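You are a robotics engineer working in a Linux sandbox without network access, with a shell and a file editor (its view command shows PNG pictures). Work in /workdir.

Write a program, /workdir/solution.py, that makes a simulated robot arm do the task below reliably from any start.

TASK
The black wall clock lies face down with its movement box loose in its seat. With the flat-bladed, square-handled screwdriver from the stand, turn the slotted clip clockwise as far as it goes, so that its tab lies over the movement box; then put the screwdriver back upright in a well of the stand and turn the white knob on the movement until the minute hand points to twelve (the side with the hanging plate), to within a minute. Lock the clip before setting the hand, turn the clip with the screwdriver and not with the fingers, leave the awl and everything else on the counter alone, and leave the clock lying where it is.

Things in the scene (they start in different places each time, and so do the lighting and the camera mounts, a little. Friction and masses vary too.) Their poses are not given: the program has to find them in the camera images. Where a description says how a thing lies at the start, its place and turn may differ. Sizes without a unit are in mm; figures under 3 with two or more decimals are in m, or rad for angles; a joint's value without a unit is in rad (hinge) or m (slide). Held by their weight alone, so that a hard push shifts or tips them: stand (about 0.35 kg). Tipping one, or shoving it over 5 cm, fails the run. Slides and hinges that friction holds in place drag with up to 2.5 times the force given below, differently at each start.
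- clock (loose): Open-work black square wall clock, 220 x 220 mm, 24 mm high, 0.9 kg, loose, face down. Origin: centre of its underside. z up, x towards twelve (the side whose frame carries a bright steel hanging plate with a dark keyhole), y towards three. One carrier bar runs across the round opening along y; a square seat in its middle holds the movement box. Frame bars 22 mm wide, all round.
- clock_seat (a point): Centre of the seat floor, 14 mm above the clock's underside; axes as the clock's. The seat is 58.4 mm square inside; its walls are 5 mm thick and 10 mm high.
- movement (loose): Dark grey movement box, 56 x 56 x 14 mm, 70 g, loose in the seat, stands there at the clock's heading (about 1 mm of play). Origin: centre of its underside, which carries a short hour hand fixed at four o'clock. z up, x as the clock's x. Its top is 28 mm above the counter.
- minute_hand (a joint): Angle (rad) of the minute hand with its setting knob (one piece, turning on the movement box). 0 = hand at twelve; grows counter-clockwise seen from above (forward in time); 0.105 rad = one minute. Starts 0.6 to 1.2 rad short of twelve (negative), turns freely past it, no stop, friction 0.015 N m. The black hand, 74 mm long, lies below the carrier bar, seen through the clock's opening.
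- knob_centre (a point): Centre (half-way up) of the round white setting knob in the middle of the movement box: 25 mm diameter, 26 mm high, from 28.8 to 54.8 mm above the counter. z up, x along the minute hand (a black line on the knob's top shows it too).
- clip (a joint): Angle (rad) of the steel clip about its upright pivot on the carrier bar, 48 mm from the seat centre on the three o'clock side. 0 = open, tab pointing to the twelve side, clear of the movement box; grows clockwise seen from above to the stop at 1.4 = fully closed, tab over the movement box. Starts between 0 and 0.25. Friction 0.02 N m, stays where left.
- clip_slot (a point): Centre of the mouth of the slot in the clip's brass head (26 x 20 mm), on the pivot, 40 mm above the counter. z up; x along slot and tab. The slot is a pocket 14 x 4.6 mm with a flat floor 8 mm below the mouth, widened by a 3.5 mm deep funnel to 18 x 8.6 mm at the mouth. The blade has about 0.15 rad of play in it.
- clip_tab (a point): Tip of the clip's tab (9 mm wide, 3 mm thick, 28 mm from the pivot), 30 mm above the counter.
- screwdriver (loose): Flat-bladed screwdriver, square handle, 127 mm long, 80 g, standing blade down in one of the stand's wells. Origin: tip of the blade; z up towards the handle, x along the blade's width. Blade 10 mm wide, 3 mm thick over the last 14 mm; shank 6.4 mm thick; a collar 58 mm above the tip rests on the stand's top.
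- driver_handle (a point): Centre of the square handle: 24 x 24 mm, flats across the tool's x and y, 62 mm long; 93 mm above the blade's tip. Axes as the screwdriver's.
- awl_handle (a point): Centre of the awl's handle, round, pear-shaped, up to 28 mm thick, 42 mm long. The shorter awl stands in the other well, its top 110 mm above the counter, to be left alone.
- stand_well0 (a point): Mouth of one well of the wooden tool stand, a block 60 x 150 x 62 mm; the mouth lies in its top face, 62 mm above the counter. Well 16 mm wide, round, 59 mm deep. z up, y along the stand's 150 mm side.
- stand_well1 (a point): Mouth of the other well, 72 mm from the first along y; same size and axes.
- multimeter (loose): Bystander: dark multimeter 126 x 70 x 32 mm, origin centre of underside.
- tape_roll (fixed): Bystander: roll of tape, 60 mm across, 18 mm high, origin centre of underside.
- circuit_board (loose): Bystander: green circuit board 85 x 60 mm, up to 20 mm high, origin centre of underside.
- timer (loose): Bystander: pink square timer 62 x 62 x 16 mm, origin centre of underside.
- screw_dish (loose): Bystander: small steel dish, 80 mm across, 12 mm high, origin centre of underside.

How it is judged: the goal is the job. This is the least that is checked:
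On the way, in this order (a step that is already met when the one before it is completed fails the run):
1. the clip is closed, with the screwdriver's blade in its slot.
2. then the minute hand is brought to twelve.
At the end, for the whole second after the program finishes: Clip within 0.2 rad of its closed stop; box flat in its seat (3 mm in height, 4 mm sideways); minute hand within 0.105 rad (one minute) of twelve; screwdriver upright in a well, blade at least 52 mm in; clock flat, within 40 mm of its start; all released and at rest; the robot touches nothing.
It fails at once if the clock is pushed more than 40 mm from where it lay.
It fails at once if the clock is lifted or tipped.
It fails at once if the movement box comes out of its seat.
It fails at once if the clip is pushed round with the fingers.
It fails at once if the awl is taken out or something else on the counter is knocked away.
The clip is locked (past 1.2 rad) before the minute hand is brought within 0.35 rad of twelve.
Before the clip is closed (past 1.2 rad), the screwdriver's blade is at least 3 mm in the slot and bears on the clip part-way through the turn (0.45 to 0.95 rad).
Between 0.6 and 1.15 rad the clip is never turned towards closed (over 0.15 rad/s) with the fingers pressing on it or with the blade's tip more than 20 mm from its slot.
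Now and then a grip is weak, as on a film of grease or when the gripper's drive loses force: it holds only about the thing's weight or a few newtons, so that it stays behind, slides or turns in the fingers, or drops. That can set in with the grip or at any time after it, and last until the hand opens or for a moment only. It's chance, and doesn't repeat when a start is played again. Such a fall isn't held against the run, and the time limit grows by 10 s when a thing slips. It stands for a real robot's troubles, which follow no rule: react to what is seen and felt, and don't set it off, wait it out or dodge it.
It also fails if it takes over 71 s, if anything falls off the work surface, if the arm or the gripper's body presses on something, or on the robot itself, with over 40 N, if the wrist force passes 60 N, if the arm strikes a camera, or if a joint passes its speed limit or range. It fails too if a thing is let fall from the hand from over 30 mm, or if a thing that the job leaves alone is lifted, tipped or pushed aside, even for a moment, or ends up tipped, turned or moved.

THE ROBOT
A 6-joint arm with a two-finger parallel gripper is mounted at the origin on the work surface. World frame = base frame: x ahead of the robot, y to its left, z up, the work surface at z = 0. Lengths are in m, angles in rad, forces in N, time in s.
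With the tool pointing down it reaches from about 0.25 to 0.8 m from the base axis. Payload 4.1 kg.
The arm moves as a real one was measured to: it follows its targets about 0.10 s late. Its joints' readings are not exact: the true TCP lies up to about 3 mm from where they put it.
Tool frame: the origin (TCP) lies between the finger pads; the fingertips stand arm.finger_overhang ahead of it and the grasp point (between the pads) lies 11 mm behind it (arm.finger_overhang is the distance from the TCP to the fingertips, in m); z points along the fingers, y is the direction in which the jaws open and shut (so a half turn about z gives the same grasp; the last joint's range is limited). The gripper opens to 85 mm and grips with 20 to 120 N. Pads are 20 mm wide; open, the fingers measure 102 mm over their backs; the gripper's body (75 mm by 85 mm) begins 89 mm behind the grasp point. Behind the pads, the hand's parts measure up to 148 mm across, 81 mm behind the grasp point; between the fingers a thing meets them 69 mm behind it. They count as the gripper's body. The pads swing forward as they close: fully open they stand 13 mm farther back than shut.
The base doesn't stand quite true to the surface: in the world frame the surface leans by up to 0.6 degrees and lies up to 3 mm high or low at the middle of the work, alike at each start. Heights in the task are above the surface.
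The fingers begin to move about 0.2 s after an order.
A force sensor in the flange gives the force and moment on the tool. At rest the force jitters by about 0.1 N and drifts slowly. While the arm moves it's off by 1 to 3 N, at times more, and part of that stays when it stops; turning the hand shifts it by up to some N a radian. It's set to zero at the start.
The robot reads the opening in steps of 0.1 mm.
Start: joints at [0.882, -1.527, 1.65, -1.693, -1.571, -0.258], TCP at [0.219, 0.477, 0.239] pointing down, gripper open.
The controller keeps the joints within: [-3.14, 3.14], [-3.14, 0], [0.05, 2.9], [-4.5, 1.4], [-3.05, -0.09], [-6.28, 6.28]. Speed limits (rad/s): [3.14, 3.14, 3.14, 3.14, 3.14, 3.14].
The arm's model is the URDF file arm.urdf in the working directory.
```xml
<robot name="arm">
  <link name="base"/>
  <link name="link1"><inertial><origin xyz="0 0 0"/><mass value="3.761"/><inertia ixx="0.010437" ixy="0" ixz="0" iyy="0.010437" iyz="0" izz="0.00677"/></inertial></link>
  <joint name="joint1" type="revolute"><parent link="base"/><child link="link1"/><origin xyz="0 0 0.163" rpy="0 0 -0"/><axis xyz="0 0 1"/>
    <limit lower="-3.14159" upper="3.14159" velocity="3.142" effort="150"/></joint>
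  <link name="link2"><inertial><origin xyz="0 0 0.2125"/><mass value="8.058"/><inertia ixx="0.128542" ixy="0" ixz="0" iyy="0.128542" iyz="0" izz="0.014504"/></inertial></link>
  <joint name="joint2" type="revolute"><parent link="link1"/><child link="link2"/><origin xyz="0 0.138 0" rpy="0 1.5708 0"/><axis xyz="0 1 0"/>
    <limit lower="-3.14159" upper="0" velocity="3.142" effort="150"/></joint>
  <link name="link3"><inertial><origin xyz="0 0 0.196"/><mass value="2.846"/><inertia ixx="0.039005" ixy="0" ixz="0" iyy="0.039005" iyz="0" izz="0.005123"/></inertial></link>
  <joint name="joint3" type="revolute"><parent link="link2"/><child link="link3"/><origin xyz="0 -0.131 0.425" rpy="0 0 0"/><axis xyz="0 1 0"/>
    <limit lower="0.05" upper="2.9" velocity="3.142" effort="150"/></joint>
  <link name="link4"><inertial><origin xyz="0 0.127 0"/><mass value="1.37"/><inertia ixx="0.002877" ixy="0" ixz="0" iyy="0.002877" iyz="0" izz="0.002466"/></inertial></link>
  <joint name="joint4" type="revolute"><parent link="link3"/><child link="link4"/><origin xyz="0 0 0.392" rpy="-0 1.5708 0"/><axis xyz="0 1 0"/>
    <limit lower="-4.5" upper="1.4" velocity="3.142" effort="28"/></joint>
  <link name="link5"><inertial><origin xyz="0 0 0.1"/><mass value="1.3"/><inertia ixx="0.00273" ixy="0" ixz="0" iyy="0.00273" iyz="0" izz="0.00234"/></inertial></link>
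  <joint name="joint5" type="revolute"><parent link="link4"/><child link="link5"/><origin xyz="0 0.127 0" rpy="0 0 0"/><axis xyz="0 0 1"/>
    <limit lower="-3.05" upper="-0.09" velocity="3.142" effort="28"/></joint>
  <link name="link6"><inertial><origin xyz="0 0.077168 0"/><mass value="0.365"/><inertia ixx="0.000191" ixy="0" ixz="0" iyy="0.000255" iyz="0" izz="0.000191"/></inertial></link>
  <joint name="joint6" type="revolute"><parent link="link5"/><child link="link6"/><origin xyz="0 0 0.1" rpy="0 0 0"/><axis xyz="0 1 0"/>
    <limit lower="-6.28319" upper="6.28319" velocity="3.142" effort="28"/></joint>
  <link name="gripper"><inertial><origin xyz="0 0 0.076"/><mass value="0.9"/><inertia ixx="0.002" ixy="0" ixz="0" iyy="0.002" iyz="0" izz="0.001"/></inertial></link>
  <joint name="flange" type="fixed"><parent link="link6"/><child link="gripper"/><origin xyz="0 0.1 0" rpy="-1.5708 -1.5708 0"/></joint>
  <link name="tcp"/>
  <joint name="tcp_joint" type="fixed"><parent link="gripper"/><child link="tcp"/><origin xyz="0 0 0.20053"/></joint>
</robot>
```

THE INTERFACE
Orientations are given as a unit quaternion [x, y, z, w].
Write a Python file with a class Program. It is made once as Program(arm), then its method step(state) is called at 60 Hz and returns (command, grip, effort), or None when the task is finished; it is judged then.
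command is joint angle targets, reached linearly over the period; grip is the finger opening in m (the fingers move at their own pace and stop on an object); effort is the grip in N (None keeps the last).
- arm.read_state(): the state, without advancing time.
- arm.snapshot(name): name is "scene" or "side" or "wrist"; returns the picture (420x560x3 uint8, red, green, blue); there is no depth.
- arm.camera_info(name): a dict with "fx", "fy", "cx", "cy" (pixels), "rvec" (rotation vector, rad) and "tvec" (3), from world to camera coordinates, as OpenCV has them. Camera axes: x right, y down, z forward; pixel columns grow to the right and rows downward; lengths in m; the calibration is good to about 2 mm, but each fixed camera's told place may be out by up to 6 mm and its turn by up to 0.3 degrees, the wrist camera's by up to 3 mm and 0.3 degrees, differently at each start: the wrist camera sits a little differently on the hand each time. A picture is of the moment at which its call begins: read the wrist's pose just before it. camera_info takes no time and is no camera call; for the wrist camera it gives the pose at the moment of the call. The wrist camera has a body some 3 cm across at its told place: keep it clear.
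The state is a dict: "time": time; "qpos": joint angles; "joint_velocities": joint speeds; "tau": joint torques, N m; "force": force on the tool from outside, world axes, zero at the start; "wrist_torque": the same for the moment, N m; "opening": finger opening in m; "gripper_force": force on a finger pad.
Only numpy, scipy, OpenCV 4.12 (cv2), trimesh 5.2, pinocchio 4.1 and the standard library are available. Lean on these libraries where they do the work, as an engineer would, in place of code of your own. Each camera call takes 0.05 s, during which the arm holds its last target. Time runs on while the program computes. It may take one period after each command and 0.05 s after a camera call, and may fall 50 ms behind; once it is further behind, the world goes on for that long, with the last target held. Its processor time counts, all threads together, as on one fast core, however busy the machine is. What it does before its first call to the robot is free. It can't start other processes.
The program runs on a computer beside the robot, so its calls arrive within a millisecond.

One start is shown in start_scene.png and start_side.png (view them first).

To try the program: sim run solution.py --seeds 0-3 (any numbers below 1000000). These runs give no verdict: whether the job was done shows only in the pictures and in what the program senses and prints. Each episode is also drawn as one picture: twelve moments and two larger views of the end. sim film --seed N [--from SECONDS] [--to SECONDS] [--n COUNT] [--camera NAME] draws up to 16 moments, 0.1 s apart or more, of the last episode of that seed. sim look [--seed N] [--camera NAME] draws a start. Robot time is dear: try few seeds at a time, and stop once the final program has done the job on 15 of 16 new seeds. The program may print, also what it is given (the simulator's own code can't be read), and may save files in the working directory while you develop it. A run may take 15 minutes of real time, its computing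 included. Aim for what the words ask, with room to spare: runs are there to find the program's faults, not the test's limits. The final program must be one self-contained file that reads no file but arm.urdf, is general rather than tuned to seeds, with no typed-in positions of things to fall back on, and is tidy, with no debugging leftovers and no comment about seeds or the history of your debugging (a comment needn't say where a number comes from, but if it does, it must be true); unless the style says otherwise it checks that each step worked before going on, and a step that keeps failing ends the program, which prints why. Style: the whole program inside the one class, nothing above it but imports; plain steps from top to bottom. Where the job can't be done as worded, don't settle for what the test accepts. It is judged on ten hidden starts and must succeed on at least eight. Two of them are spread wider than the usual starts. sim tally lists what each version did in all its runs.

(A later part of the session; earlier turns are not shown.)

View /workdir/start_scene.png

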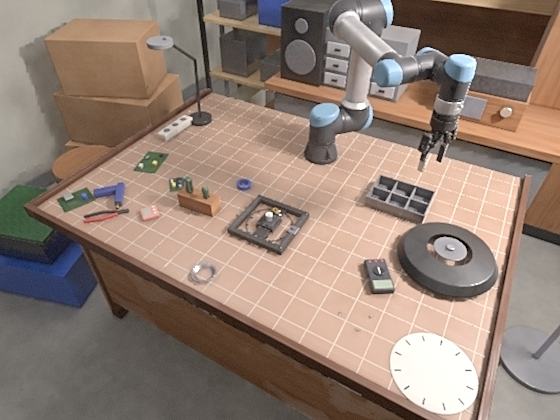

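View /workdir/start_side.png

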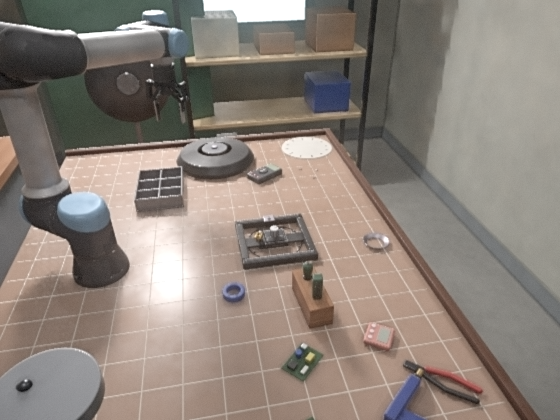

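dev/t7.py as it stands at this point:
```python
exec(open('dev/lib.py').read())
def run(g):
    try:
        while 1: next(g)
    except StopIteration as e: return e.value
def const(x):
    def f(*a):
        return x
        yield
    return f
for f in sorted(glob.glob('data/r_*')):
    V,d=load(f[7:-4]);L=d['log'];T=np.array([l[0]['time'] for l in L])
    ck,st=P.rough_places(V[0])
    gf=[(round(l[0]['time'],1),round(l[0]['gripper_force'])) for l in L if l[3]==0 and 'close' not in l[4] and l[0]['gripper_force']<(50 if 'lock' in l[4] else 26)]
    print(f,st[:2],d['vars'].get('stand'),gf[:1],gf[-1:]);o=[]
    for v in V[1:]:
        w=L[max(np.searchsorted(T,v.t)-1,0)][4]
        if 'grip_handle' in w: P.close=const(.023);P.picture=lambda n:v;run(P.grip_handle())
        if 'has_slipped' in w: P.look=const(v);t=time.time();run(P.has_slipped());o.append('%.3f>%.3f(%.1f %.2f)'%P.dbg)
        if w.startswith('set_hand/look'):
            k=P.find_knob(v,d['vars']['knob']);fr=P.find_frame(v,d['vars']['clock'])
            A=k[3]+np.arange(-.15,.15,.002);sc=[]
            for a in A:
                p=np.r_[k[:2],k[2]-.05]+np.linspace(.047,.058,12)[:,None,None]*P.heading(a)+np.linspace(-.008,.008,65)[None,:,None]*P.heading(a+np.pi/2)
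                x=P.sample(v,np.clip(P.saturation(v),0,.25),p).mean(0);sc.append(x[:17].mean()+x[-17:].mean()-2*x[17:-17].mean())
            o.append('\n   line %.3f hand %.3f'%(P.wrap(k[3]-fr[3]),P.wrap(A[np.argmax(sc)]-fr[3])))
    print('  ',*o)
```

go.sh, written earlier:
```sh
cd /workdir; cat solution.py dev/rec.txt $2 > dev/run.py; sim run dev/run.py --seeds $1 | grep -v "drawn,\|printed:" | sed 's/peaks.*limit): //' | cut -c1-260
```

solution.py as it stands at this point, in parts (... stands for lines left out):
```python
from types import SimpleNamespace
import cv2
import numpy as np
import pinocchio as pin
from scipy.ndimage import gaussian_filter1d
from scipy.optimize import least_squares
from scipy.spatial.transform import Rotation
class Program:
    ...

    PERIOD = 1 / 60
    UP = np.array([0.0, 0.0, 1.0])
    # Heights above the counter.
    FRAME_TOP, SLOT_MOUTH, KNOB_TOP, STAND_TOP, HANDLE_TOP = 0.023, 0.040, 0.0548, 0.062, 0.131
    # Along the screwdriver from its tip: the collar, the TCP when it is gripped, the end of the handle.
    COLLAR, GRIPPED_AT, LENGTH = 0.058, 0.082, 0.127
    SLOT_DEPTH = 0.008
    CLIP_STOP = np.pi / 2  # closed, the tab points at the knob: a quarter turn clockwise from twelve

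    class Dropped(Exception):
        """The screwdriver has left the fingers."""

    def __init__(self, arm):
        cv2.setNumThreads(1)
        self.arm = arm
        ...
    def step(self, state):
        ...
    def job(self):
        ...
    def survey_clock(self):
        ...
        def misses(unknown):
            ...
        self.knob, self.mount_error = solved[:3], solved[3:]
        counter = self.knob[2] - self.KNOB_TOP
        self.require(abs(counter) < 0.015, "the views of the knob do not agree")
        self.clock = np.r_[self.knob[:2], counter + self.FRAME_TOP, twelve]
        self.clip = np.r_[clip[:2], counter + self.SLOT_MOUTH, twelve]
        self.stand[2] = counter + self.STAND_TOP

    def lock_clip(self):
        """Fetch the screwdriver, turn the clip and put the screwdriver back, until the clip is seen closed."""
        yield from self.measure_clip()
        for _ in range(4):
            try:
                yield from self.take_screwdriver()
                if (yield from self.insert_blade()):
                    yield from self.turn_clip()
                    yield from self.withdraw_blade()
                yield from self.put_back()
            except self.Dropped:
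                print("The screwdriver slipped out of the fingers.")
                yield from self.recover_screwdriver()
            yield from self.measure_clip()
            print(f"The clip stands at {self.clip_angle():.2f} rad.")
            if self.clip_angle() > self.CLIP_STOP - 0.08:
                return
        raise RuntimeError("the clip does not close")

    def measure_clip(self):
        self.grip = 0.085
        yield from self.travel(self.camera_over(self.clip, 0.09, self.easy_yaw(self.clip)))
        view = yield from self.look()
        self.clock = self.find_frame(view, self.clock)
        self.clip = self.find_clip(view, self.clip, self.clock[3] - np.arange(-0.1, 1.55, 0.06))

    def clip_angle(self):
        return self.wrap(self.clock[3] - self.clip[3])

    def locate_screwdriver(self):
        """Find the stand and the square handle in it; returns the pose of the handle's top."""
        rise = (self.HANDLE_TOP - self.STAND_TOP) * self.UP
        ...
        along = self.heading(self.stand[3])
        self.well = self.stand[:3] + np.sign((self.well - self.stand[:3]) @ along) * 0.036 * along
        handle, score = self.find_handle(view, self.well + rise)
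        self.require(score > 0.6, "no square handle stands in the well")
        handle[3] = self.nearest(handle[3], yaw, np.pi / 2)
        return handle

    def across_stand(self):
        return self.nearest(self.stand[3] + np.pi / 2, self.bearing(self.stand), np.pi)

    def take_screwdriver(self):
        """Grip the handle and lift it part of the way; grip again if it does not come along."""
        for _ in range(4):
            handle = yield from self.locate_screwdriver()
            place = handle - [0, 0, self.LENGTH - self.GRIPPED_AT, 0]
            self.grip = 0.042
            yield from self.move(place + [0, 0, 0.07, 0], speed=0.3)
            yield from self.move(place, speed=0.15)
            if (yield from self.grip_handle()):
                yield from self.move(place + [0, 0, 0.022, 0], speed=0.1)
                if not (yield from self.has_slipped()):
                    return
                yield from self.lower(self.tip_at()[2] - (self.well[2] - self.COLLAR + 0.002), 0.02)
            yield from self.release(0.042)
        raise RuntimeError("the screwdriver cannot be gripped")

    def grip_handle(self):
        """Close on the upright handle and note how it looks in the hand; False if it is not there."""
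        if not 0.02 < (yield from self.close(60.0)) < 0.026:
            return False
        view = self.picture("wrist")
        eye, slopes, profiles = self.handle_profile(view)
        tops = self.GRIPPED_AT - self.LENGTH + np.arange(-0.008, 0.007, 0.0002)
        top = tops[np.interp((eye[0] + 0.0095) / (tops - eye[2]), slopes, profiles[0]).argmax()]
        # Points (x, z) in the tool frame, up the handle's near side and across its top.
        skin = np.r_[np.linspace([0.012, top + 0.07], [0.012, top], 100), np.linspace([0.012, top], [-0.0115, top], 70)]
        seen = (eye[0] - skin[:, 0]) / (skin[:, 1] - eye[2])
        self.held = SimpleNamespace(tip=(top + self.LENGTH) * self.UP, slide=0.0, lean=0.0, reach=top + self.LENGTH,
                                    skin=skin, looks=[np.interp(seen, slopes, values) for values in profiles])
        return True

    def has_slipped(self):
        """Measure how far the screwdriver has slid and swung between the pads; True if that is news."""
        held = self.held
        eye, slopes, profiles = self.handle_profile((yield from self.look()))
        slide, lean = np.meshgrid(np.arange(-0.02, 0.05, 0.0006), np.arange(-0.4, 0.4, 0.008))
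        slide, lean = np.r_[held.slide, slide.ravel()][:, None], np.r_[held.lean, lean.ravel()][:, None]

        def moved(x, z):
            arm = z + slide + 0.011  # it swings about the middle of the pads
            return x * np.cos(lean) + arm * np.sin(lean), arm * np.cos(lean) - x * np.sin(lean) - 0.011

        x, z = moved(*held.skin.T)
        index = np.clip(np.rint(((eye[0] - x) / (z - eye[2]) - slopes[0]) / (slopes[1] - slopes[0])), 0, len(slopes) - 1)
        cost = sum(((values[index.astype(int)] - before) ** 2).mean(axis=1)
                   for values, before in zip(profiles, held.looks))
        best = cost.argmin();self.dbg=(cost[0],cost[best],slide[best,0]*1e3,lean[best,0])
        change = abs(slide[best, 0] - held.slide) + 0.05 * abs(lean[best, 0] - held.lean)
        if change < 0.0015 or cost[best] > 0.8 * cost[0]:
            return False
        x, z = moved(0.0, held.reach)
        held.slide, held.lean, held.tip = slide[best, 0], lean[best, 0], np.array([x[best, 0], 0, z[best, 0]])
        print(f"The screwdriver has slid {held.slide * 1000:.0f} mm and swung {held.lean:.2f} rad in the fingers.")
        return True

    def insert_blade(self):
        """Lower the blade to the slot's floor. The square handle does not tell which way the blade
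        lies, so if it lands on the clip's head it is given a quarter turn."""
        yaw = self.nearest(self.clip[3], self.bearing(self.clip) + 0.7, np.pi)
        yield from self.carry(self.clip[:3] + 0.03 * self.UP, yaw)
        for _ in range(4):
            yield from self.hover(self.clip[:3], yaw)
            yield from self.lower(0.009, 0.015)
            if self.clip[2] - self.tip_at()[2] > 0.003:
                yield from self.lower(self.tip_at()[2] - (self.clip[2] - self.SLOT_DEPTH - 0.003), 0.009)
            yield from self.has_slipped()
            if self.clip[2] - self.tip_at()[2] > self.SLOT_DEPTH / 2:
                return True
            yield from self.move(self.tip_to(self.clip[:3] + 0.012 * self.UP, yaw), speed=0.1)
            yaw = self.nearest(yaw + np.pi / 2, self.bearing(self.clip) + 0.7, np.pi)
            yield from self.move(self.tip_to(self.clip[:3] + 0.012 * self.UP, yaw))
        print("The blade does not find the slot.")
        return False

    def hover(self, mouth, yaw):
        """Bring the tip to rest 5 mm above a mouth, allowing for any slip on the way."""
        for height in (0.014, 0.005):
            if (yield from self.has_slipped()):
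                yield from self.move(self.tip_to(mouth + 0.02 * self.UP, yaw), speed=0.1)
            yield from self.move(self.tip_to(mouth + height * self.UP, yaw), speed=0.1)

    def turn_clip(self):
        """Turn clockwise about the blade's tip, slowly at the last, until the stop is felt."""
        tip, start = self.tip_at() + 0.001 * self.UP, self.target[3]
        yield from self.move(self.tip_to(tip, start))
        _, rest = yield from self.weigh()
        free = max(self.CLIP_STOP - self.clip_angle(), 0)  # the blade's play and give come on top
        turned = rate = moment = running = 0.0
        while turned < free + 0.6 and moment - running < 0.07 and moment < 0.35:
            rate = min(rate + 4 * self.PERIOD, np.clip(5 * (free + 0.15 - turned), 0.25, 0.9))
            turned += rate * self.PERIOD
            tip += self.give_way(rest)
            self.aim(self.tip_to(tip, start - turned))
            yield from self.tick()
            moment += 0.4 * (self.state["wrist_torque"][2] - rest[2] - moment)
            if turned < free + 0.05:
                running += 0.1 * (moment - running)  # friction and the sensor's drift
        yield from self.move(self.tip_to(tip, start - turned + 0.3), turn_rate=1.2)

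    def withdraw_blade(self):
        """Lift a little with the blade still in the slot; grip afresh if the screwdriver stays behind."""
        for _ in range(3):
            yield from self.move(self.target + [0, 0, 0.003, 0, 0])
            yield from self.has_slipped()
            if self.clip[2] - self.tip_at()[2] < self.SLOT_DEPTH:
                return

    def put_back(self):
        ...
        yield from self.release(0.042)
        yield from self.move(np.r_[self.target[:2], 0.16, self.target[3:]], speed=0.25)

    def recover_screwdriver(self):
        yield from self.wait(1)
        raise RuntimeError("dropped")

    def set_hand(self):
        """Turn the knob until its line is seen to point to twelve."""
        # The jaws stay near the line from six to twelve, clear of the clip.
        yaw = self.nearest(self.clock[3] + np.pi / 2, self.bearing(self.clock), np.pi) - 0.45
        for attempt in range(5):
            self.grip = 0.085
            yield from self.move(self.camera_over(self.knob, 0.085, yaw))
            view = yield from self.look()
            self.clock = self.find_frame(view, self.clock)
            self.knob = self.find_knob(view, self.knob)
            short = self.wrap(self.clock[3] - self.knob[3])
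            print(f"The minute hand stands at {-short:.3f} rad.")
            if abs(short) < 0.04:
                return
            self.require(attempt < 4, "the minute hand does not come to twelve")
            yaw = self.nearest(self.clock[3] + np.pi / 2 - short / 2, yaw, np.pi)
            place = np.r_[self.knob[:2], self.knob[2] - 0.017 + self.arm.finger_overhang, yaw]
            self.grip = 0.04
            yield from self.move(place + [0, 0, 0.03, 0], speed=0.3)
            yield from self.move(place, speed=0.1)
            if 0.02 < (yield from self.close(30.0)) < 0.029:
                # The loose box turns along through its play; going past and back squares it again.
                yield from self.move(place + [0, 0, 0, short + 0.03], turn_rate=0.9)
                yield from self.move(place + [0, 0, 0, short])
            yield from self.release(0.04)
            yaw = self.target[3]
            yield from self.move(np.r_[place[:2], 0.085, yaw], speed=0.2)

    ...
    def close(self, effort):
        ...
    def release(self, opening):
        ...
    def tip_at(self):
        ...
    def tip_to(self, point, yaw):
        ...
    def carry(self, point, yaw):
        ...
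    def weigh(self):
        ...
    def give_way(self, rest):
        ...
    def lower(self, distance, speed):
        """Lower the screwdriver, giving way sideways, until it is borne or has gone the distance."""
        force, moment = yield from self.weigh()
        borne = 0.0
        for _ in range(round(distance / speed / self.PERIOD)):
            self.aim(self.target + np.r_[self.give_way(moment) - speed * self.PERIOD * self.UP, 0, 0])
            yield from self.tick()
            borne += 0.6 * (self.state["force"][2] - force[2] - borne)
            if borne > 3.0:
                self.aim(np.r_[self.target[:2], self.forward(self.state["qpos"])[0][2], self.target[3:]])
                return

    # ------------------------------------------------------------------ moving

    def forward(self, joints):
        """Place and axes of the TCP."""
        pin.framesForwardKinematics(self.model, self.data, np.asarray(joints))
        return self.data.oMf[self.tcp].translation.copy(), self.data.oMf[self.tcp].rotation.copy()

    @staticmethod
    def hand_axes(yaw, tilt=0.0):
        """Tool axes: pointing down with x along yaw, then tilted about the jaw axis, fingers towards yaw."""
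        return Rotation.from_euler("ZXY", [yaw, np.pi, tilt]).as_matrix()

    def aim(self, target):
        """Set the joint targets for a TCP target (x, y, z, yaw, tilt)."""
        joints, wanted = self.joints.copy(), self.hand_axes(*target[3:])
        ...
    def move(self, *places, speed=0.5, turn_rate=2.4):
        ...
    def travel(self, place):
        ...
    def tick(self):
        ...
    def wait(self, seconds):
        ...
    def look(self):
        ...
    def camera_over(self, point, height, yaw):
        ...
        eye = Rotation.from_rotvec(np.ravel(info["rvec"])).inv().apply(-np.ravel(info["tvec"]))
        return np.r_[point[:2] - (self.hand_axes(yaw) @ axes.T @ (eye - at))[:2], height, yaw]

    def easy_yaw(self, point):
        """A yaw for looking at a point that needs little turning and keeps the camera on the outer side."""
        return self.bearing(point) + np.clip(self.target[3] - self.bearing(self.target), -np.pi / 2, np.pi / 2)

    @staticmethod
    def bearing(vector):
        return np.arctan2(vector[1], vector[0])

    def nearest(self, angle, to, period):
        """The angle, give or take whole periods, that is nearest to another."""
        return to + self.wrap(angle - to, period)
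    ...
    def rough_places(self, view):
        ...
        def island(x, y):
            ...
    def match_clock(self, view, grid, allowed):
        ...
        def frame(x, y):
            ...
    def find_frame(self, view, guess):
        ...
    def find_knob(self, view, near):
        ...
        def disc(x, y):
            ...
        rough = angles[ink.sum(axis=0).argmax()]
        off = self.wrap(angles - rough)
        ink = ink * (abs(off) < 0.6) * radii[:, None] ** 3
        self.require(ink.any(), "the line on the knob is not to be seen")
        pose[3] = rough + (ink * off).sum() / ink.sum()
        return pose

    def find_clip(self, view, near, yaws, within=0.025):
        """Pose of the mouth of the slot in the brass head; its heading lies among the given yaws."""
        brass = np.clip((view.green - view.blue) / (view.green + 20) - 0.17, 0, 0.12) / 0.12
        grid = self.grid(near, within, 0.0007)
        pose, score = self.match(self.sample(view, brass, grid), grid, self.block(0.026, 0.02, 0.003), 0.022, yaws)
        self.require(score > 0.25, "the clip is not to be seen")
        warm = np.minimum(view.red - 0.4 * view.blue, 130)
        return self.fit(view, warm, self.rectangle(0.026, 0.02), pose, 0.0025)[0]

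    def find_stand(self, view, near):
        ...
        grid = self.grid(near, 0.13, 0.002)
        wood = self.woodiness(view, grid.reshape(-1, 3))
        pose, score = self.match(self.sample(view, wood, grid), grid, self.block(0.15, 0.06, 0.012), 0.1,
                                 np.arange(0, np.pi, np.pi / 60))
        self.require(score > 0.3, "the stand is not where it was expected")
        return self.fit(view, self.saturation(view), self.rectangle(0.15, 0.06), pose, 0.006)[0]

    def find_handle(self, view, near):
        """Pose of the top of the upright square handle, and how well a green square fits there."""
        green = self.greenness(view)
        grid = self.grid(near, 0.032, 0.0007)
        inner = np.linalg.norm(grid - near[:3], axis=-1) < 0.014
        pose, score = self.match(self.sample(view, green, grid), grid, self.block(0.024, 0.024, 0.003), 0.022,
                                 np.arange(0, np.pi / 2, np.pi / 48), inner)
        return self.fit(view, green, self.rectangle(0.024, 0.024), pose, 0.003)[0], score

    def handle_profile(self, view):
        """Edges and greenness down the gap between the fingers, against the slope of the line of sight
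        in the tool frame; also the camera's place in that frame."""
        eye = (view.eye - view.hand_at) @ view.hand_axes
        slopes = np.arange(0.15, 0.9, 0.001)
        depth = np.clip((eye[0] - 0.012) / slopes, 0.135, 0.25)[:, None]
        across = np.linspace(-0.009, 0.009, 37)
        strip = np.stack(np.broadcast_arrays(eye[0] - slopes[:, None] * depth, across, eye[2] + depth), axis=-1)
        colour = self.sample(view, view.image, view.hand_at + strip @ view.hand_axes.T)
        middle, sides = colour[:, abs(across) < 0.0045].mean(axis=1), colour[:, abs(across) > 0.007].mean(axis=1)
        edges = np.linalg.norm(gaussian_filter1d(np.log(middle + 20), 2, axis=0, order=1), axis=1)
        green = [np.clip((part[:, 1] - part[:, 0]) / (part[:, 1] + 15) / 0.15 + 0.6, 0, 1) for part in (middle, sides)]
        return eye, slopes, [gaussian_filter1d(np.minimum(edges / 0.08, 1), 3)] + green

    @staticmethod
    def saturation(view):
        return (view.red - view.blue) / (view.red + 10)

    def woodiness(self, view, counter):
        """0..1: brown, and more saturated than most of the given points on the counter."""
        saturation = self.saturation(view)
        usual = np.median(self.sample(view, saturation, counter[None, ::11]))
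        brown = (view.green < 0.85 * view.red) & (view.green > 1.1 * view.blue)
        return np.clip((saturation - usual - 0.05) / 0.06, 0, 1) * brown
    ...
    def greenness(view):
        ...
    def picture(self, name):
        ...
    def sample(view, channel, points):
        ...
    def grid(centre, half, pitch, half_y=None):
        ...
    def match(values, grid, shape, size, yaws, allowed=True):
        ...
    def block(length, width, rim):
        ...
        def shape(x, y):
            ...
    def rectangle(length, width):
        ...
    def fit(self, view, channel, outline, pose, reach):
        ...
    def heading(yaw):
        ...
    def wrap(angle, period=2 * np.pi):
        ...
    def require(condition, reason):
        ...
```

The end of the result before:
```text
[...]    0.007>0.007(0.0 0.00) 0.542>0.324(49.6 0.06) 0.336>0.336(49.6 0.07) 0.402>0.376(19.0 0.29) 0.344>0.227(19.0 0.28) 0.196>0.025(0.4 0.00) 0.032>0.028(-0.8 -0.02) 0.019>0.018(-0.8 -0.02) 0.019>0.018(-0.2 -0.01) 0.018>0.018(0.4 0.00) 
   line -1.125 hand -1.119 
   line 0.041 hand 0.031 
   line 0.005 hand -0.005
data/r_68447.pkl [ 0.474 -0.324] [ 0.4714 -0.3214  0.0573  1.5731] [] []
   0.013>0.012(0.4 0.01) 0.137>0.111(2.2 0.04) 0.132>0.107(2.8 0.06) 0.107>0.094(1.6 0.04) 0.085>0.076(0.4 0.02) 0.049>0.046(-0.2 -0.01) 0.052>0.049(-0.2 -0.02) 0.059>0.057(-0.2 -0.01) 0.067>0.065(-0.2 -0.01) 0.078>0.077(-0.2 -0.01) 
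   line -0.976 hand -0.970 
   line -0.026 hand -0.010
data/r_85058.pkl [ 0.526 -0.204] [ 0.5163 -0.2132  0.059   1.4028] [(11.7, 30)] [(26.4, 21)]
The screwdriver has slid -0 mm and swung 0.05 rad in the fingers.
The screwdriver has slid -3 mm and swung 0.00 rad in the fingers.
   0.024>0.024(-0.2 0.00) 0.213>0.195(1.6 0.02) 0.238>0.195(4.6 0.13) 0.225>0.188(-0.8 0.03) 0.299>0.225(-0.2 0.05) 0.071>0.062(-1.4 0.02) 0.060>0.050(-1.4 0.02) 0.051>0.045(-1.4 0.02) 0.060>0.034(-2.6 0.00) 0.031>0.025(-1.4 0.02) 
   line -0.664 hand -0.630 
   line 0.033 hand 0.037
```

```bash
cd /workdir; python3 - <<'E'
s=open('solution.py').read()
a=s.index("    def handle_profile");b=s.index("    @staticmethod\n    def saturation")
s=s[:a]+'''    def handle_profile(self, view):
        """Scan down the gap between the fingers. Returns two functions of a point (x, z) in the tool frame:
        the slope of the line of sight to it, and the evidence at a slope for each of HANDLE_MARKS."""
        eye = (view.eye - view.hand_at) @ view.hand_axes
        slopes, across = np.arange(0.15, 0.9, 0.001), np.linspace(-0.009, 0.009, 37)
        depth = np.clip((eye[0] - 0.012) / slopes, 0.135, 0.25)[:, None]
        strip = np.stack(np.broadcast_arrays(eye[0] - slopes[:, None] * depth, across, eye[2] + depth), axis=-1)
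        colour = self.sample(view, view.image, view.hand_at + strip @ view.hand_axes.T)
        middle, sides = (np.log(colour[:, part].mean(axis=1) + 20) for part in (abs(across) < 0.0045, abs(across) > 0.007))

        def edge(line, towards_green):
            sharp = np.linalg.norm(gaussian_filter1d(line, 2, axis=0, order=1), axis=1)
            greening = gaussian_filter1d(line[:, 1] - line[:, 0], 5, order=1)
            return np.tanh(gaussian_filter1d(sharp, 2.5) / 0.1) + 0.6 * np.tanh(towards_green * greening / 0.015)

        evidence = [edge(middle, -1), edge(middle, 1), edge(sides, 1), np.tanh((middle[:, 1] - middle[:, 0]) / 0.1)]
        return (lambda x, z: (eye[0] - x) / (z - eye[2])), (lambda mark, slope: np.interp(slope, slopes, evidence[mark]))

'''+s[b:]
s=s.replace('''Returns two functions of a point (x, z) in the tool frame:
        the slope of the line of sight to it, and the evidence at a slope for each of HANDLE_MARKS.''','''Returns two functions: the slope of the line of sight to a
        point (x, z) of the tool frame, and the evidence for one of HANDLE_MARKS at a slope.''')
s=s.replace("    SLOT_DEPTH = 0.008\n",'''    # What the wrist camera sees of the held handle, as (towards the camera, down from its end): the end's
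    # far edge, the upper edge of the dark inlay, the handle's lower edge, the middle of the green end.
    HANDLE_MARKS = np.array([[-0.0095, 0.0], [0.012, 0.008], [0.012, 0.059], [0.0, 0.0]])
    SLOT_DEPTH = 0.008
''')
a=s.index('        view = self.picture("wrist")\n        eye, slopes');b=s.index("        print(f\"The screwdriver has slid")
s=s[:a]+'''        slope, evidence = self.handle_profile(self.picture("wrist"))
        ends = self.GRIPPED_AT - self.LENGTH + np.arange(-0.008, 0.008, 0.0002)
        end = ends[sum(evidence(i, slope(x, z + ends)) for i, (x, z) in enumerate(self.HANDLE_MARKS)).argmax()]
        marks, nudges = self.HANDLE_MARKS + [0, end], np.arange(-0.0015, 0.0015, 0.0001)
        for i in range(3):
            marks[i, 0] += nudges[evidence(i, slope(marks[i, 0] + nudges, marks[i, 1])).argmax()]
        reach = end + self.LENGTH
        self.held = SimpleNamespace(tip=np.array([0, 0, reach]), lean=0.0, slide=0.0, reach=reach, marks=marks)
        return True

    def has_slipped(self):
        """Measure how far the screwdriver has slid and swung between the pads; True if that is news."""
        held = self.held
        if held.marks is None:
            return False
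        slope, evidence = self.handle_profile((yield from self.look()))
        slide, lean = np.meshgrid(np.arange(-0.02, 0.05, 0.0003), np.arange(-0.4, 0.4, 0.005))
        slide, lean = np.r_[held.slide, slide.ravel()], np.r_[held.lean, lean.ravel()]

        def moved(x, z):
            arm = z + slide + 0.011  # it swings about the middle of the pads
            return x * np.cos(lean) + arm * np.sin(lean), arm * np.cos(lean) - x * np.sin(lean) - 0.011

        score = sum(evidence(i, slope(*moved(*mark))) for i, mark in enumerate(held.marks)) - 2 * abs(lean - held.lean)
        best = score.argmax();self.dbg=(score[0],score[best],slide[best]*1e3,lean[best])
        if score[best] < score[0] + 0.4:
            return False
        x, z = moved(0.0, held.reach)
        held.slide, held.lean, held.tip = slide[best], lean[best], np.array([x[best], 0, z[best]])
'''+s[b:]
open('solution.py','w').write(s)
s=open('dev/t7.py').read()
s=s.replace("            A=k[3]","            O.append(P.sample(v,v.image,np.r_[k[:2],k[2]-.05]+np.linspace(.025,.09,200)[None,:,None]*P.heading(k[3])+np.linspace(-.018,.018,110)[:,None,None]*P.heading(k[3]+np.pi/2)))\n            A=k[3]").replace("def run","O=[]\ndef run").replace("%.3f>%.3f","%.2f>%.2f")
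s+="cv2.imwrite('m.png',cv2.resize(np.vstack([np.hstack(O[i:i+4]) for i in range(0,20,4)]),None,fx=2,fy=2)[...,::-1].astype('u1'))"
open('dev/t7.py','w').write(s)
E
python3 dev/t7.py | grep -v "line\|^data"
```

View /workdir/m.png

```text
   3.42>3.42(0.1 0.00) 3.38>3.42(-0.5 -0.02) 3.71>3.75(0.4 0.00) 3.33>3.40(0.4 -0.00) 2.94>3.10(0.4 0.00) 3.34>3.34(0.1 0.00) 3.36>3.37(0.1 0.00) 3.39>3.39(0.1 0.00) 3.07>3.08(0.4 0.01) 3.15>3.16(0.1 0.00) 
   3.84>3.85(-0.2 0.00) 4.41>4.42(-0.2 0.00) 4.80>4.81(-0.2 0.00) 4.57>4.60(-0.2 0.00) 4.31>4.32(-0.2 0.00) 3.74>3.74(-0.2 0.00) 3.83>3.84(-0.2 -0.00) 4.04>4.08(-0.2 0.00) 3.71>3.75(-0.2 0.00) 3.92>3.94(-0.2 0.00) 
   3.47>3.50(0.4 0.01) 3.95>4.03(1.0 0.02) 4.36>4.37(0.4 0.00) 3.97>4.01(0.4 0.00) 3.56>3.62(0.7 0.02) 4.17>4.19(-0.2 0.00) 4.11>4.12(-0.2 0.00) 3.87>3.87(-0.2 -0.00) 3.67>3.67(0.0 0.00) 3.83>3.83(0.0 0.00) 
   4.43>4.44(-0.2 -0.00) 3.41>3.43(-0.2 0.00) 3.57>3.58(0.1 0.01) 3.24>3.24(0.0 0.00) 4.14>4.32(0.7 0.02) 4.60>4.61(-0.2 -0.00) 4.57>4.58(-0.2 -0.00) 4.57>4.57(-0.2 -0.00) 4.40>4.40(0.0 0.00) 4.47>4.47(0.0 0.00) 
   4.36>4.37(0.1 0.00) 4.35>4.35(0.0 0.00) 4.20>4.21(-0.2 -0.00) 3.85>3.86(-0.2 -0.00) 3.52>3.52(0.1 0.00) 4.00>4.00(0.0 0.00) 4.26>4.27(0.1 0.00) 4.25>4.26(0.1 0.00) 4.05>4.06(0.1 0.00) 4.06>4.07(-0.2 -0.00) 4.32>4.33(0.1 0.00) 
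   4.07>4.07(0.0 0.00) 3.90>3.90(0.0 0.00) 3.49>3.55(-0.5 -0.01) 3.74>3.77(0.4 0.00) 3.40>3.42(0.1 0.00) 4.12>4.14(-0.2 0.00) 4.46>4.47(-0.2 -0.00) 4.49>4.50(-0.2 -0.00) 4.47>4.48(-0.2 -0.00) 3.94>3.94(0.1 0.00) 3.95>3.95(0.1 0.00) 
   4.10>4.10(0.0 0.00) 4.43>4.47(0.1 -0.00) 3.88>3.93(0.4 0.00) 4.37>4.37(0.1 0.00) 4.14>4.15(0.1 0.00) 4.09>4.09(0.0 0.00) 4.03>4.03(0.0 0.00) 4.02>4.02(0.0 0.00) 4.11>4.11(0.0 0.00) 3.97>3.97(0.0 0.00) 
   3.34>3.34(0.1 0.00) 4.08>4.08(0.0 0.00) 3.79>3.81(0.4 0.01) 3.94>3.94(0.0 0.00) 3.58>3.58(-0.2 0.00) 4.17>4.17(0.1 0.00) 4.04>4.05(0.1 0.00) 3.75>3.76(0.1 0.00) 3.72>3.73(0.1 0.00) 3.86>3.87(0.1 0.00) 
  
   3.09>3.13(1.3 0.03) 4.32>4.37(0.4 0.01) 4.12>4.12(0.0 0.00) 3.93>3.93(0.0 0.00) 3.71>3.71(0.0 0.00) 3.55>3.58(-0.2 -0.01) 3.54>3.56(-0.2 -0.00) 3.47>3.47(-0.2 -0.00) 3.08>3.09(-0.2 -0.00) 3.15>3.18(0.7 0.01) 
   4.18>4.18(0.0 0.00) 4.17>4.20(0.4 0.01) 4.14>4.20(0.4 0.01) 3.97>3.99(0.4 0.01) 3.46>3.60(0.7 0.01) 3.96>3.96(0.1 0.00) 3.96>3.96(0.1 0.00) 4.03>4.03(0.1 0.00) 3.94>3.94(0.0 0.00) 4.14>4.14(0.0 0.00) 
The screwdriver has slid -3 mm and swung -0.00 rad in the fingers.
   3.97>3.97(0.0 0.00) 3.95>3.95(0.0 0.00) 3.71>3.71(0.0 0.00) 1.99>3.59(-2.6 -0.00) 4.30>4.32(-2.6 -0.01) 4.47>4.47(-2.6 -0.00) 4.48>4.48(-2.6 -0.00) 4.49>4.49(-2.9 -0.01) 4.08>4.08(-2.6 -0.00) 4.29>4.29(-2.6 -0.00)
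```

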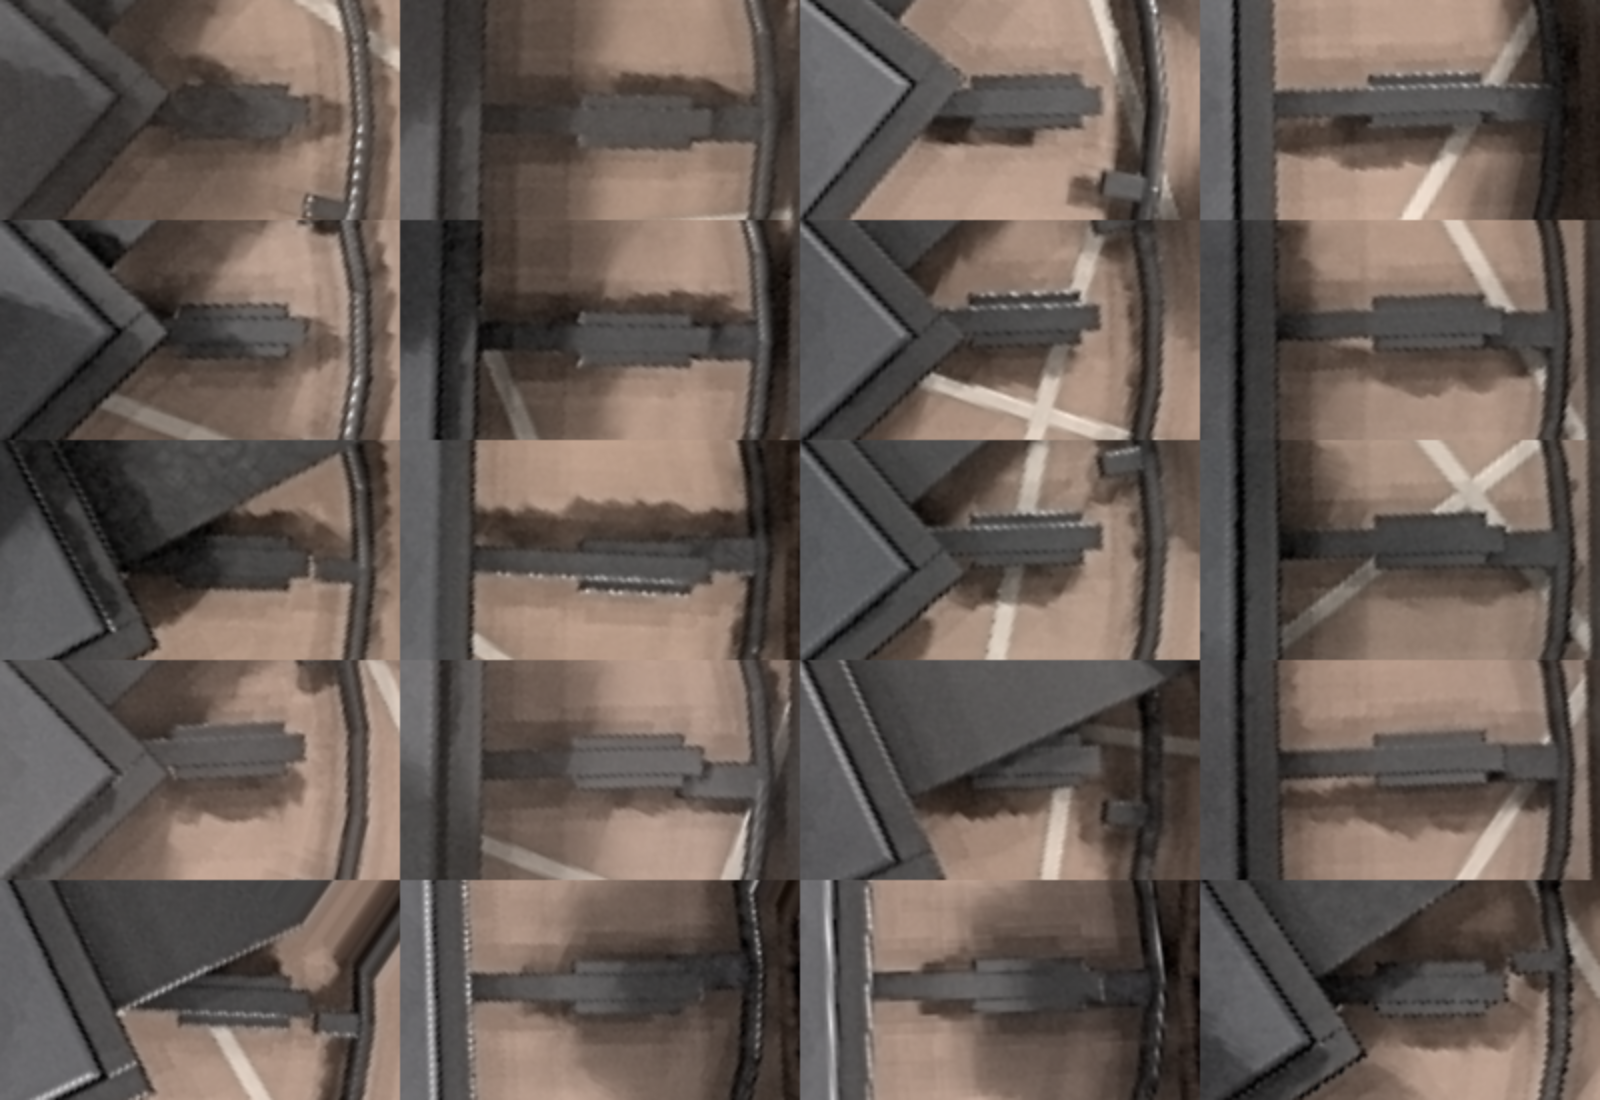

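```bash
cd /workdir; python3 - <<'E'
s=open('solution.py').read()
def rep(a,b):
    global s
    assert s.count(a)==1,a
    s=s.replace(a,b)
def between(a,b,new):
    global s
    i=s.index(a);j=s.index(b,i);s=s[:i]+new+s[j:]
rep(";self.dbg=(score[0],score[best],slide[best]*1e3,lean[best])","")
rep('''    def find_clip(self''','''    def find_minute_hand(self, view, knob):
        """Direction of the minute hand: its grey spade against the counter, near where the knob's line points."""
        angles = knob[3] + np.arange(-0.1, 0.1, 0.002)
        spade = knob[:3] - 0.05 * self.UP + np.linspace(0.057, 0.069, 16)[:, None, None] * self.heading(angles)
        tint, sideways = np.minimum(self.saturation(view), 0.22), self.heading(angles + np.pi / 2)
        contrast = sum(sign * self.sample(view, tint, spade + side * offset * sideways).mean(axis=0)
                       for side in (-1, 1) for offset, sign in ((0.0025, -1), (0.0035, -1), (0.005, 1), (0.006, 1)))
        return angles[contrast.argmax()] if contrast.max() > 0.12 else knob[3]

    def find_clip(self''')
rep("self.wrap(self.clock[3] - self.knob[3])","self.wrap(self.clock[3] - self.find_minute_hand(view, self.knob))")
rep("Turn the knob until its line is seen","Turn the knob until the minute hand is seen")
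between("    def lock_clip","    def measure_clip",'''    def lock_clip(self):
        """Fetch the screwdriver, turn the clip and put the screwdriver back, until the clip is seen closed."""
        yield from self.measure_clip()
        yield from self.survey_stand()
        for _ in range(4):
            turned = False
            try:
                yield from self.take_screwdriver()
                if (yield from self.insert_blade()):
                    turned = True
                    yield from self.turn_clip()
                    yield from self.ease_blade()
                yield from self.put_back()
            except self.Dropped:
                print("The screwdriver slipped out of the fingers.")
            yield from self.see_screwdriver_home()
            if turned:
                yield from self.measure_clip()
                print(f"The clip is {self.clip_to_go():.2f} rad from its stop.")
                if self.clip_to_go() < 0.06:
                    return
        raise RuntimeError("the clip does not close")

''')
between("    def clip_angle","    def across_stand",'''    def clip_to_go(self):
        """Clockwise turn left to the stop, where the tab points at the knob: a quarter turn from twelve."""
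        return self.wrap(self.clip[3] - self.clock[3] + np.pi / 2)

    def survey_stand(self):
        """Find the stand and the well that holds the square handle."""
        yaw = self.bearing(self.stand)
        yield from self.travel(self.camera_over(self.stand[:3] + 0.02 * self.heading(yaw), 0.19, yaw))
        view = yield from self.look()
        self.stand = self.find_stand(view, self.stand)
        wells = [self.stand[:3] + side * 0.036 * self.heading(self.stand[3]) for side in (-1, 1)]
        self.well = max(wells, key=lambda well: self.find_handle(view, well)[1])

    def look_at_well(self):
        """Look straight down on the screwdriver's well: the pose of the handle's end, or None if it is not there."""
        yaw = self.across_stand()
        self.grip = 0.085
        yield from self.travel(self.camera_over(self.well, 0.165, yaw))
        view = yield from self.look()
        self.stand = self.find_stand(view, self.stand)
        along = self.heading(self.stand[3])
        self.well = self.stand[:3] + np.sign((self.well - self.stand[:3]) @ along) * 0.036 * along
        handle, score = self.find_handle(view, self.well)
        handle[3] = self.nearest(handle[3], yaw, np.pi / 2)
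        return handle if score > 0.55 else None

''')
rep('''            handle = yield from self.locate_screwdriver()
''','''            handle = yield from self.look_at_well()
            self.require(handle is not None, "no square handle stands in the well")
''')
rep('''    def find_handle(self, view, near):
        """Pose of the top of the upright square handle, and how well a green square fits there."""
        green = self.greenness(view)
''','''    def find_handle(self, view, well):
        """Pose of the end of a square handle standing in a well, and how well a green square fits there."""
        green = self.greenness(view)
        near = well + (self.HANDLE_TOP - self.STAND_TOP) * self.UP
''')
rep("max(self.CLIP_STOP - self.clip_angle(), 0)","max(self.clip_to_go(), 0)")
rep("    CLIP_STOP = np.pi / 2  # closed, the tab points at the knob: a quarter turn clockwise from twelve\n","")
rep("                if not (yield from self.has_slipped()):\n","                if not (yield from self.has_slipped()) and self.state[\"gripper_force\"] > 0.7 * self.effort:\n")
rep("grip again if it does not come along","grip again if it lags or the grip feels weak")
rep("self.COLLAR + 0.002), 0.02)","self.COLLAR + 0.002), 0.025)")
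between("    def insert_blade","    def turn_clip",'''    def insert_blade(self):
        """Lower the blade to the slot's floor. The square handle does not tell which way the blade
        lies, so if it lands on the clip's head it is given a quarter turn."""
        mouth = self.clip[:3]
        for quarter in (0, 1):
            yaw = self.nearest(self.clip[3] + quarter * np.pi / 2, self.bearing(mouth) + 0.7, np.pi)
            yield from self.carry(mouth, yaw)
            if (yield from self.enter(mouth, yaw)):
                yield from self.lower(self.SLOT_DEPTH + 0.002 - self.depth_in(mouth), 0.009)
                yield from self.has_slipped()
                if self.SLOT_DEPTH / 2 < self.depth_in(mouth) < self.SLOT_DEPTH + 0.004:
                    return True
        print("The blade does not find the slot.")
        return False

    def enter(self, mouth, yaw):
        """Feel the tip down into a mouth, allowing for any slip on the way; False if it lands outside."""
        for height in (0.012, 0.005):
            yield from self.has_slipped()
            if self.depth_in(mouth) < 0.004 or np.linalg.norm((self.tip_at() - mouth)[:2]) > 0.005:
                clear = self.target + [0, 0, max(height + self.depth_in(mouth), 0), 0, 0]
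                yield from self.move(clear, self.tip_to(mouth + height * self.UP, yaw), speed=0.1)
        borne = yield from self.lower(0.004 - self.depth_in(mouth), 0.015)
        return not borne

''')
between("    def withdraw_blade","    def set_hand",'''    def ease_blade(self):
        """Lift a little with the blade still in the slot; grip afresh there if the screwdriver stays behind."""
        for opening in (0.03, 0.036):
            floor, slide, yaw = self.tip_at() - 0.001 * self.UP, self.held.slide, self.target[3]
            yield from self.move(self.target + [0, 0, 0.003, 0, 0])
            yield from self.has_slipped()
            if self.held.slide < min(slide + 0.002, 0.012):
                return
            yield from self.release(opening)
            yield from self.move(np.r_[floor + self.GRIPPED_AT * self.UP, yaw], speed=0.1)
            if not (yield from self.grip_handle()):
                raise self.Dropped

    def put_back(self):
        """Stand the screwdriver in its well, feeling around for the mouth if need be, and let go."""
        yaw = self.across_stand()
        if self.held.marks is not None:
            yaw = self.nearest(yaw, self.target[3] + self.bearing(self.well) - self.bearing(self.target), np.pi)
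        for offset in ([0, 0], [5, 0], [-5, 0], [0, 5], [0, -5], [10, 0], [-10, 0]):
            mouth = self.well + self.hand_axes(yaw)[:, :2] @ offset / 1000
            yield from self.carry(mouth, yaw)
            if (yield from self.enter(mouth, yaw)) and not (yield from self.lower(0.01 - self.depth_in(mouth), 0.02)):
                yield from self.has_slipped()
                if self.depth_in(mouth) > 0.006:
                    break
        else:
            raise RuntimeError("the blade does not find the well")
        for depth in (0.035, self.COLLAR - 0.006):
            yield from self.lower(depth - self.depth_in(mouth), 0.05)
            yield from self.has_slipped()
        yield from self.lower(self.COLLAR + 0.004 - self.depth_in(mouth), 0.01)
        yield from self.release(0.042)

    def see_screwdriver_home(self):
        """Check that the screwdriver stands in its well; if it has fallen, pick it up and put it there."""
        for _ in range(3):
            last_held = self.target[:2]
            if np.linalg.norm(last_held - self.well[:2]) < 0.04 and (yield from self.look_at_well()) is not None:
                return
            try:
                yield from self.pick_up_fallen(last_held)
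                yield from self.put_back()
            except self.Dropped:
                print("The fallen screwdriver is not in the fingers.")
        raise RuntimeError("the screwdriver cannot be brought back to its well")

    def pick_up_fallen(self, near):
        """Find the screwdriver where it lies and grip it aslant, so that tilting the hand stands it up."""
        self.grip = 0.085
        for place in (near, (self.stand[:2] + self.clock[:2]) / 2, self.stand[:2], self.clock[:2]):
            yield from self.travel(np.r_[place, 0.25, self.bearing(place)])
            yield from self.wait(0.3)
            lying = self.find_fallen((yield from self.look()), np.r_[place, self.clock[2]], 0.2)
            if lying is not None:
                break
        else:
            raise RuntimeError("the fallen screwdriver is not to be seen")
        print(lying)
        yaw = self.bearing(lying)
        for side in (-1, 1):
            eye = lying[:3] + side * 0.05 * self.heading(lying[3] + np.pi / 2) + 0.03 * self.heading(yaw)
            yield from self.move(self.camera_over(eye, 0.15, yaw))
            yield from self.look()
        raise RuntimeError("todo")

''')
between("    def carry","    def weigh",'''    def depth_in(self, mouth):
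        return mouth[2] - self.tip_at()[2]

    def carry(self, mouth, yaw):
        """Take the tip up, across and down to above a mouth; on a long way it passes higher than the awl."""
        far = np.linalg.norm((self.tip_at() - mouth)[:2]) > 0.02
        end = self.tip_to(mouth + (0.03 if far else 0.012) * self.UP, yaw)
        over = self.tip_to(np.r_[mouth[:2], self.well[2] + 0.07], yaw) if far else end
        yield from self.move(np.r_[self.target[:2], over[2], self.target[3:]], over, end, speed=0.35 if far else 0.07)

''')
rep('''until it is borne or has gone the distance."""
''','''for a distance or until it is borne; True if borne."""
        if distance <= 0:
            return False
''')
rep('''self.target[3:]])
                return
''','''self.target[3:]])
                return True
        return False
''')
rep('''    def handle_profile''','''    def find_fallen(self, view, near, within):
        """Pose, up to a half turn, of the upper side of the lying handle: green round a dark inlay. None if absent."""
        def side(x, y):
            d, inlay = np.maximum(abs(x) - 0.032, abs(y) - 0.012), (abs(x) < 0.022) & (abs(y) < 0.006)
            return [(1, (d < 0) & ~inlay), (-0.4, inlay), (-0.8, (d > 0.008) & (d < 0.014))]

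        grid = self.grid(near, within, 0.0015)
        pose, score = self.match(self.sample(view, self.greenness(view), grid), grid, side, 0.055,
                                 np.arange(0, np.pi, np.pi / 36))
        print('fallen score',score)
        return pose if score > 0.4 else None

    def handle_profile''')
open('solution.py','w').write(s)
s=open('dev/rec.txt').read()
s=s.replace("s.clip_angle()","s.clip_to_go()")
s=s.replace("        w='/'.join(s.where()","""        if s.grip==0 and 'close' not in s.where() and st['opening']>.015:
            weak=st['gripper_force']<.8*s.effort
            if weak!=getattr(s,'wk',False): print(' dbg WEAK' if weak else ' dbg strong again',st['time'],s.where())
            s.wk=weak
        w='/'.join(s.where()""")
open('dev/rec.txt','w').write(s)
E
cat > dev/inj_drop.txt <<'E'

Rec=Program
class Program(Rec):
    def step(s,st):
        r=super().step(st)
        if r is None: return r
        k=int(s.key);frac=[.15,.35,.55,.75,.95][k%5]
        if not hasattr(s,'t_inj') and s.held and 'insert_blade/carry' in s.where():
            if np.linalg.norm(s.target[:2]-s.well[:2])>frac*np.linalg.norm(s.clip[:2]-s.well[:2])-.04 and s.target[2]>.2: s.t_inj=st['time'];print(' INJECT drop',frac,st['time'])
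        if 0<=st['time']-getattr(s,'t_inj',1e9)<.3: return r[0],.028,r[2]
        return r
E
sh dev/go.sh 10-15 dev/inj_drop.txt
```

```text
seed 10: ran (15.53 s, 0.38 s of it while the program computed)
  {'wrist_N': 3.88, 'joint_speed': 0.76}
    KEY 61626
     INJECT drop 0.35 10.9917
     dbg WEAK 11.2083 lock_clip/insert_blade/carry/move/tick
    The screwdriver slipped out of the fingers.
    fallen score 0.7147699
    [ 0.5591 -0.0144  0.0182  1.1345]
    Giving up: todo.
    measur@4.3 survey@5.0 take_s@6.6 insert@10.2 see_sc@11.6 mount [0.0025 0.0036 0.013 ] knob z [0.6605 0.105  0.05  ]
seed 11: ran (16.05 s, 0.4 s of it while the program computed)
  {'wrist_N': 3.87, 'joint_speed': 0.76}
    KEY 68447
     INJECT drop 0.55 11.325
     dbg WEAK 11.5417 lock_clip/insert_blade/carry/move/tick
    The screwdriver slipped out of the fingers.
    fallen score 0.585311
    [0.6055 0.025  0.0184 2.1817]
    Giving up: todo.
    measur@4.2 survey@4.9 take_s@6.5 insert@10.2 see_sc@11.9 mount [0.0033 0.     0.0121] knob z [0.5612 0.0896 0.0502]
seed 12: ran (15.88 s, 0.33 s of it while the program computed)
  {'wrist_N': 3.76, 'joint_speed': 0.77}
    KEY 00634
     INJECT drop 0.95 10.675
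     dbg WEAK 10.8917 lock_clip/insert_blade/carry/move/tick
    The screwdriver slipped out of the fingers.
    fallen score 0.45873898
    [0.5277 0.2059 0.0209 2.8798]
    Giving up: todo.
    measur@4.1 survey@4.7 take_s@6.1 insert@9.5 see_sc@11.3 mount [-0.      0.0016  0.0097] knob z [0.6197 0.2258 0.0527]
seed 13: ran (14.52 s, 0.33 s of it while the program computed)
  {'wrist_N': 3.79, 'joint_speed': 0.76}
    KEY 51200
     INJECT drop 0.15 10.1167
     dbg WEAK 10.3333 lock_clip/insert_blade/carry/move/tick
    The screwdriver slipped out of the fingers.
    fallen score 0.74646676
    [0.6137 0.1839 0.02   2.1817]
    Giving up: todo.
    measur@4.0 survey@4.7 take_s@6.1 insert@9.6 see_sc@10.7 mount [ 0.0007 -0.0005  0.0117] knob z [0.5286 0.1678 0.0518]
seed 14: ran (14.97 s, 0.34 s of it while the program computed)
  {'wrist_N': 3.37, 'joint_speed': 0.76}
    KEY 83535
     INJECT drop 0.15 10.2083
     dbg WEAK 10.425 lock_clip/insert_blade/carry/move/tick
    The screwdriver slipped out of the fingers.
    fallen score 0.61043465
    [ 0.4919 -0.1542  0.0197  2.9671]
    Giving up: todo.
    measur@4.2 survey@4.8 take_s@6.2 insert@9.7 see_sc@10.8 mount [0.0019 0.0008 0.0115] knob z [0.5172 0.0233 0.0515]
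seed 15: ran (15.79 s, 0.33 s of it while the program computed)
  {'wrist_N': 3.84, 'joint_speed': 0.77}
    KEY 81113
     INJECT drop 0.75 10.9583
     dbg WEAK 11.175 lock_clip/insert_blade/carry/move/tick
    The screwdriver slipped out of the fingers.
    fallen score 0.73574626
    [0.5937 0.1744 0.0215 1.2217]
    Giving up: todo.
    measur@4.2 survey@4.9 take_s@6.2 insert@9.9 see_sc@11.6 mount [0.0009 0.0041 0.0111] knob z [0.6591 0.1371 0.0533]
6 run
```

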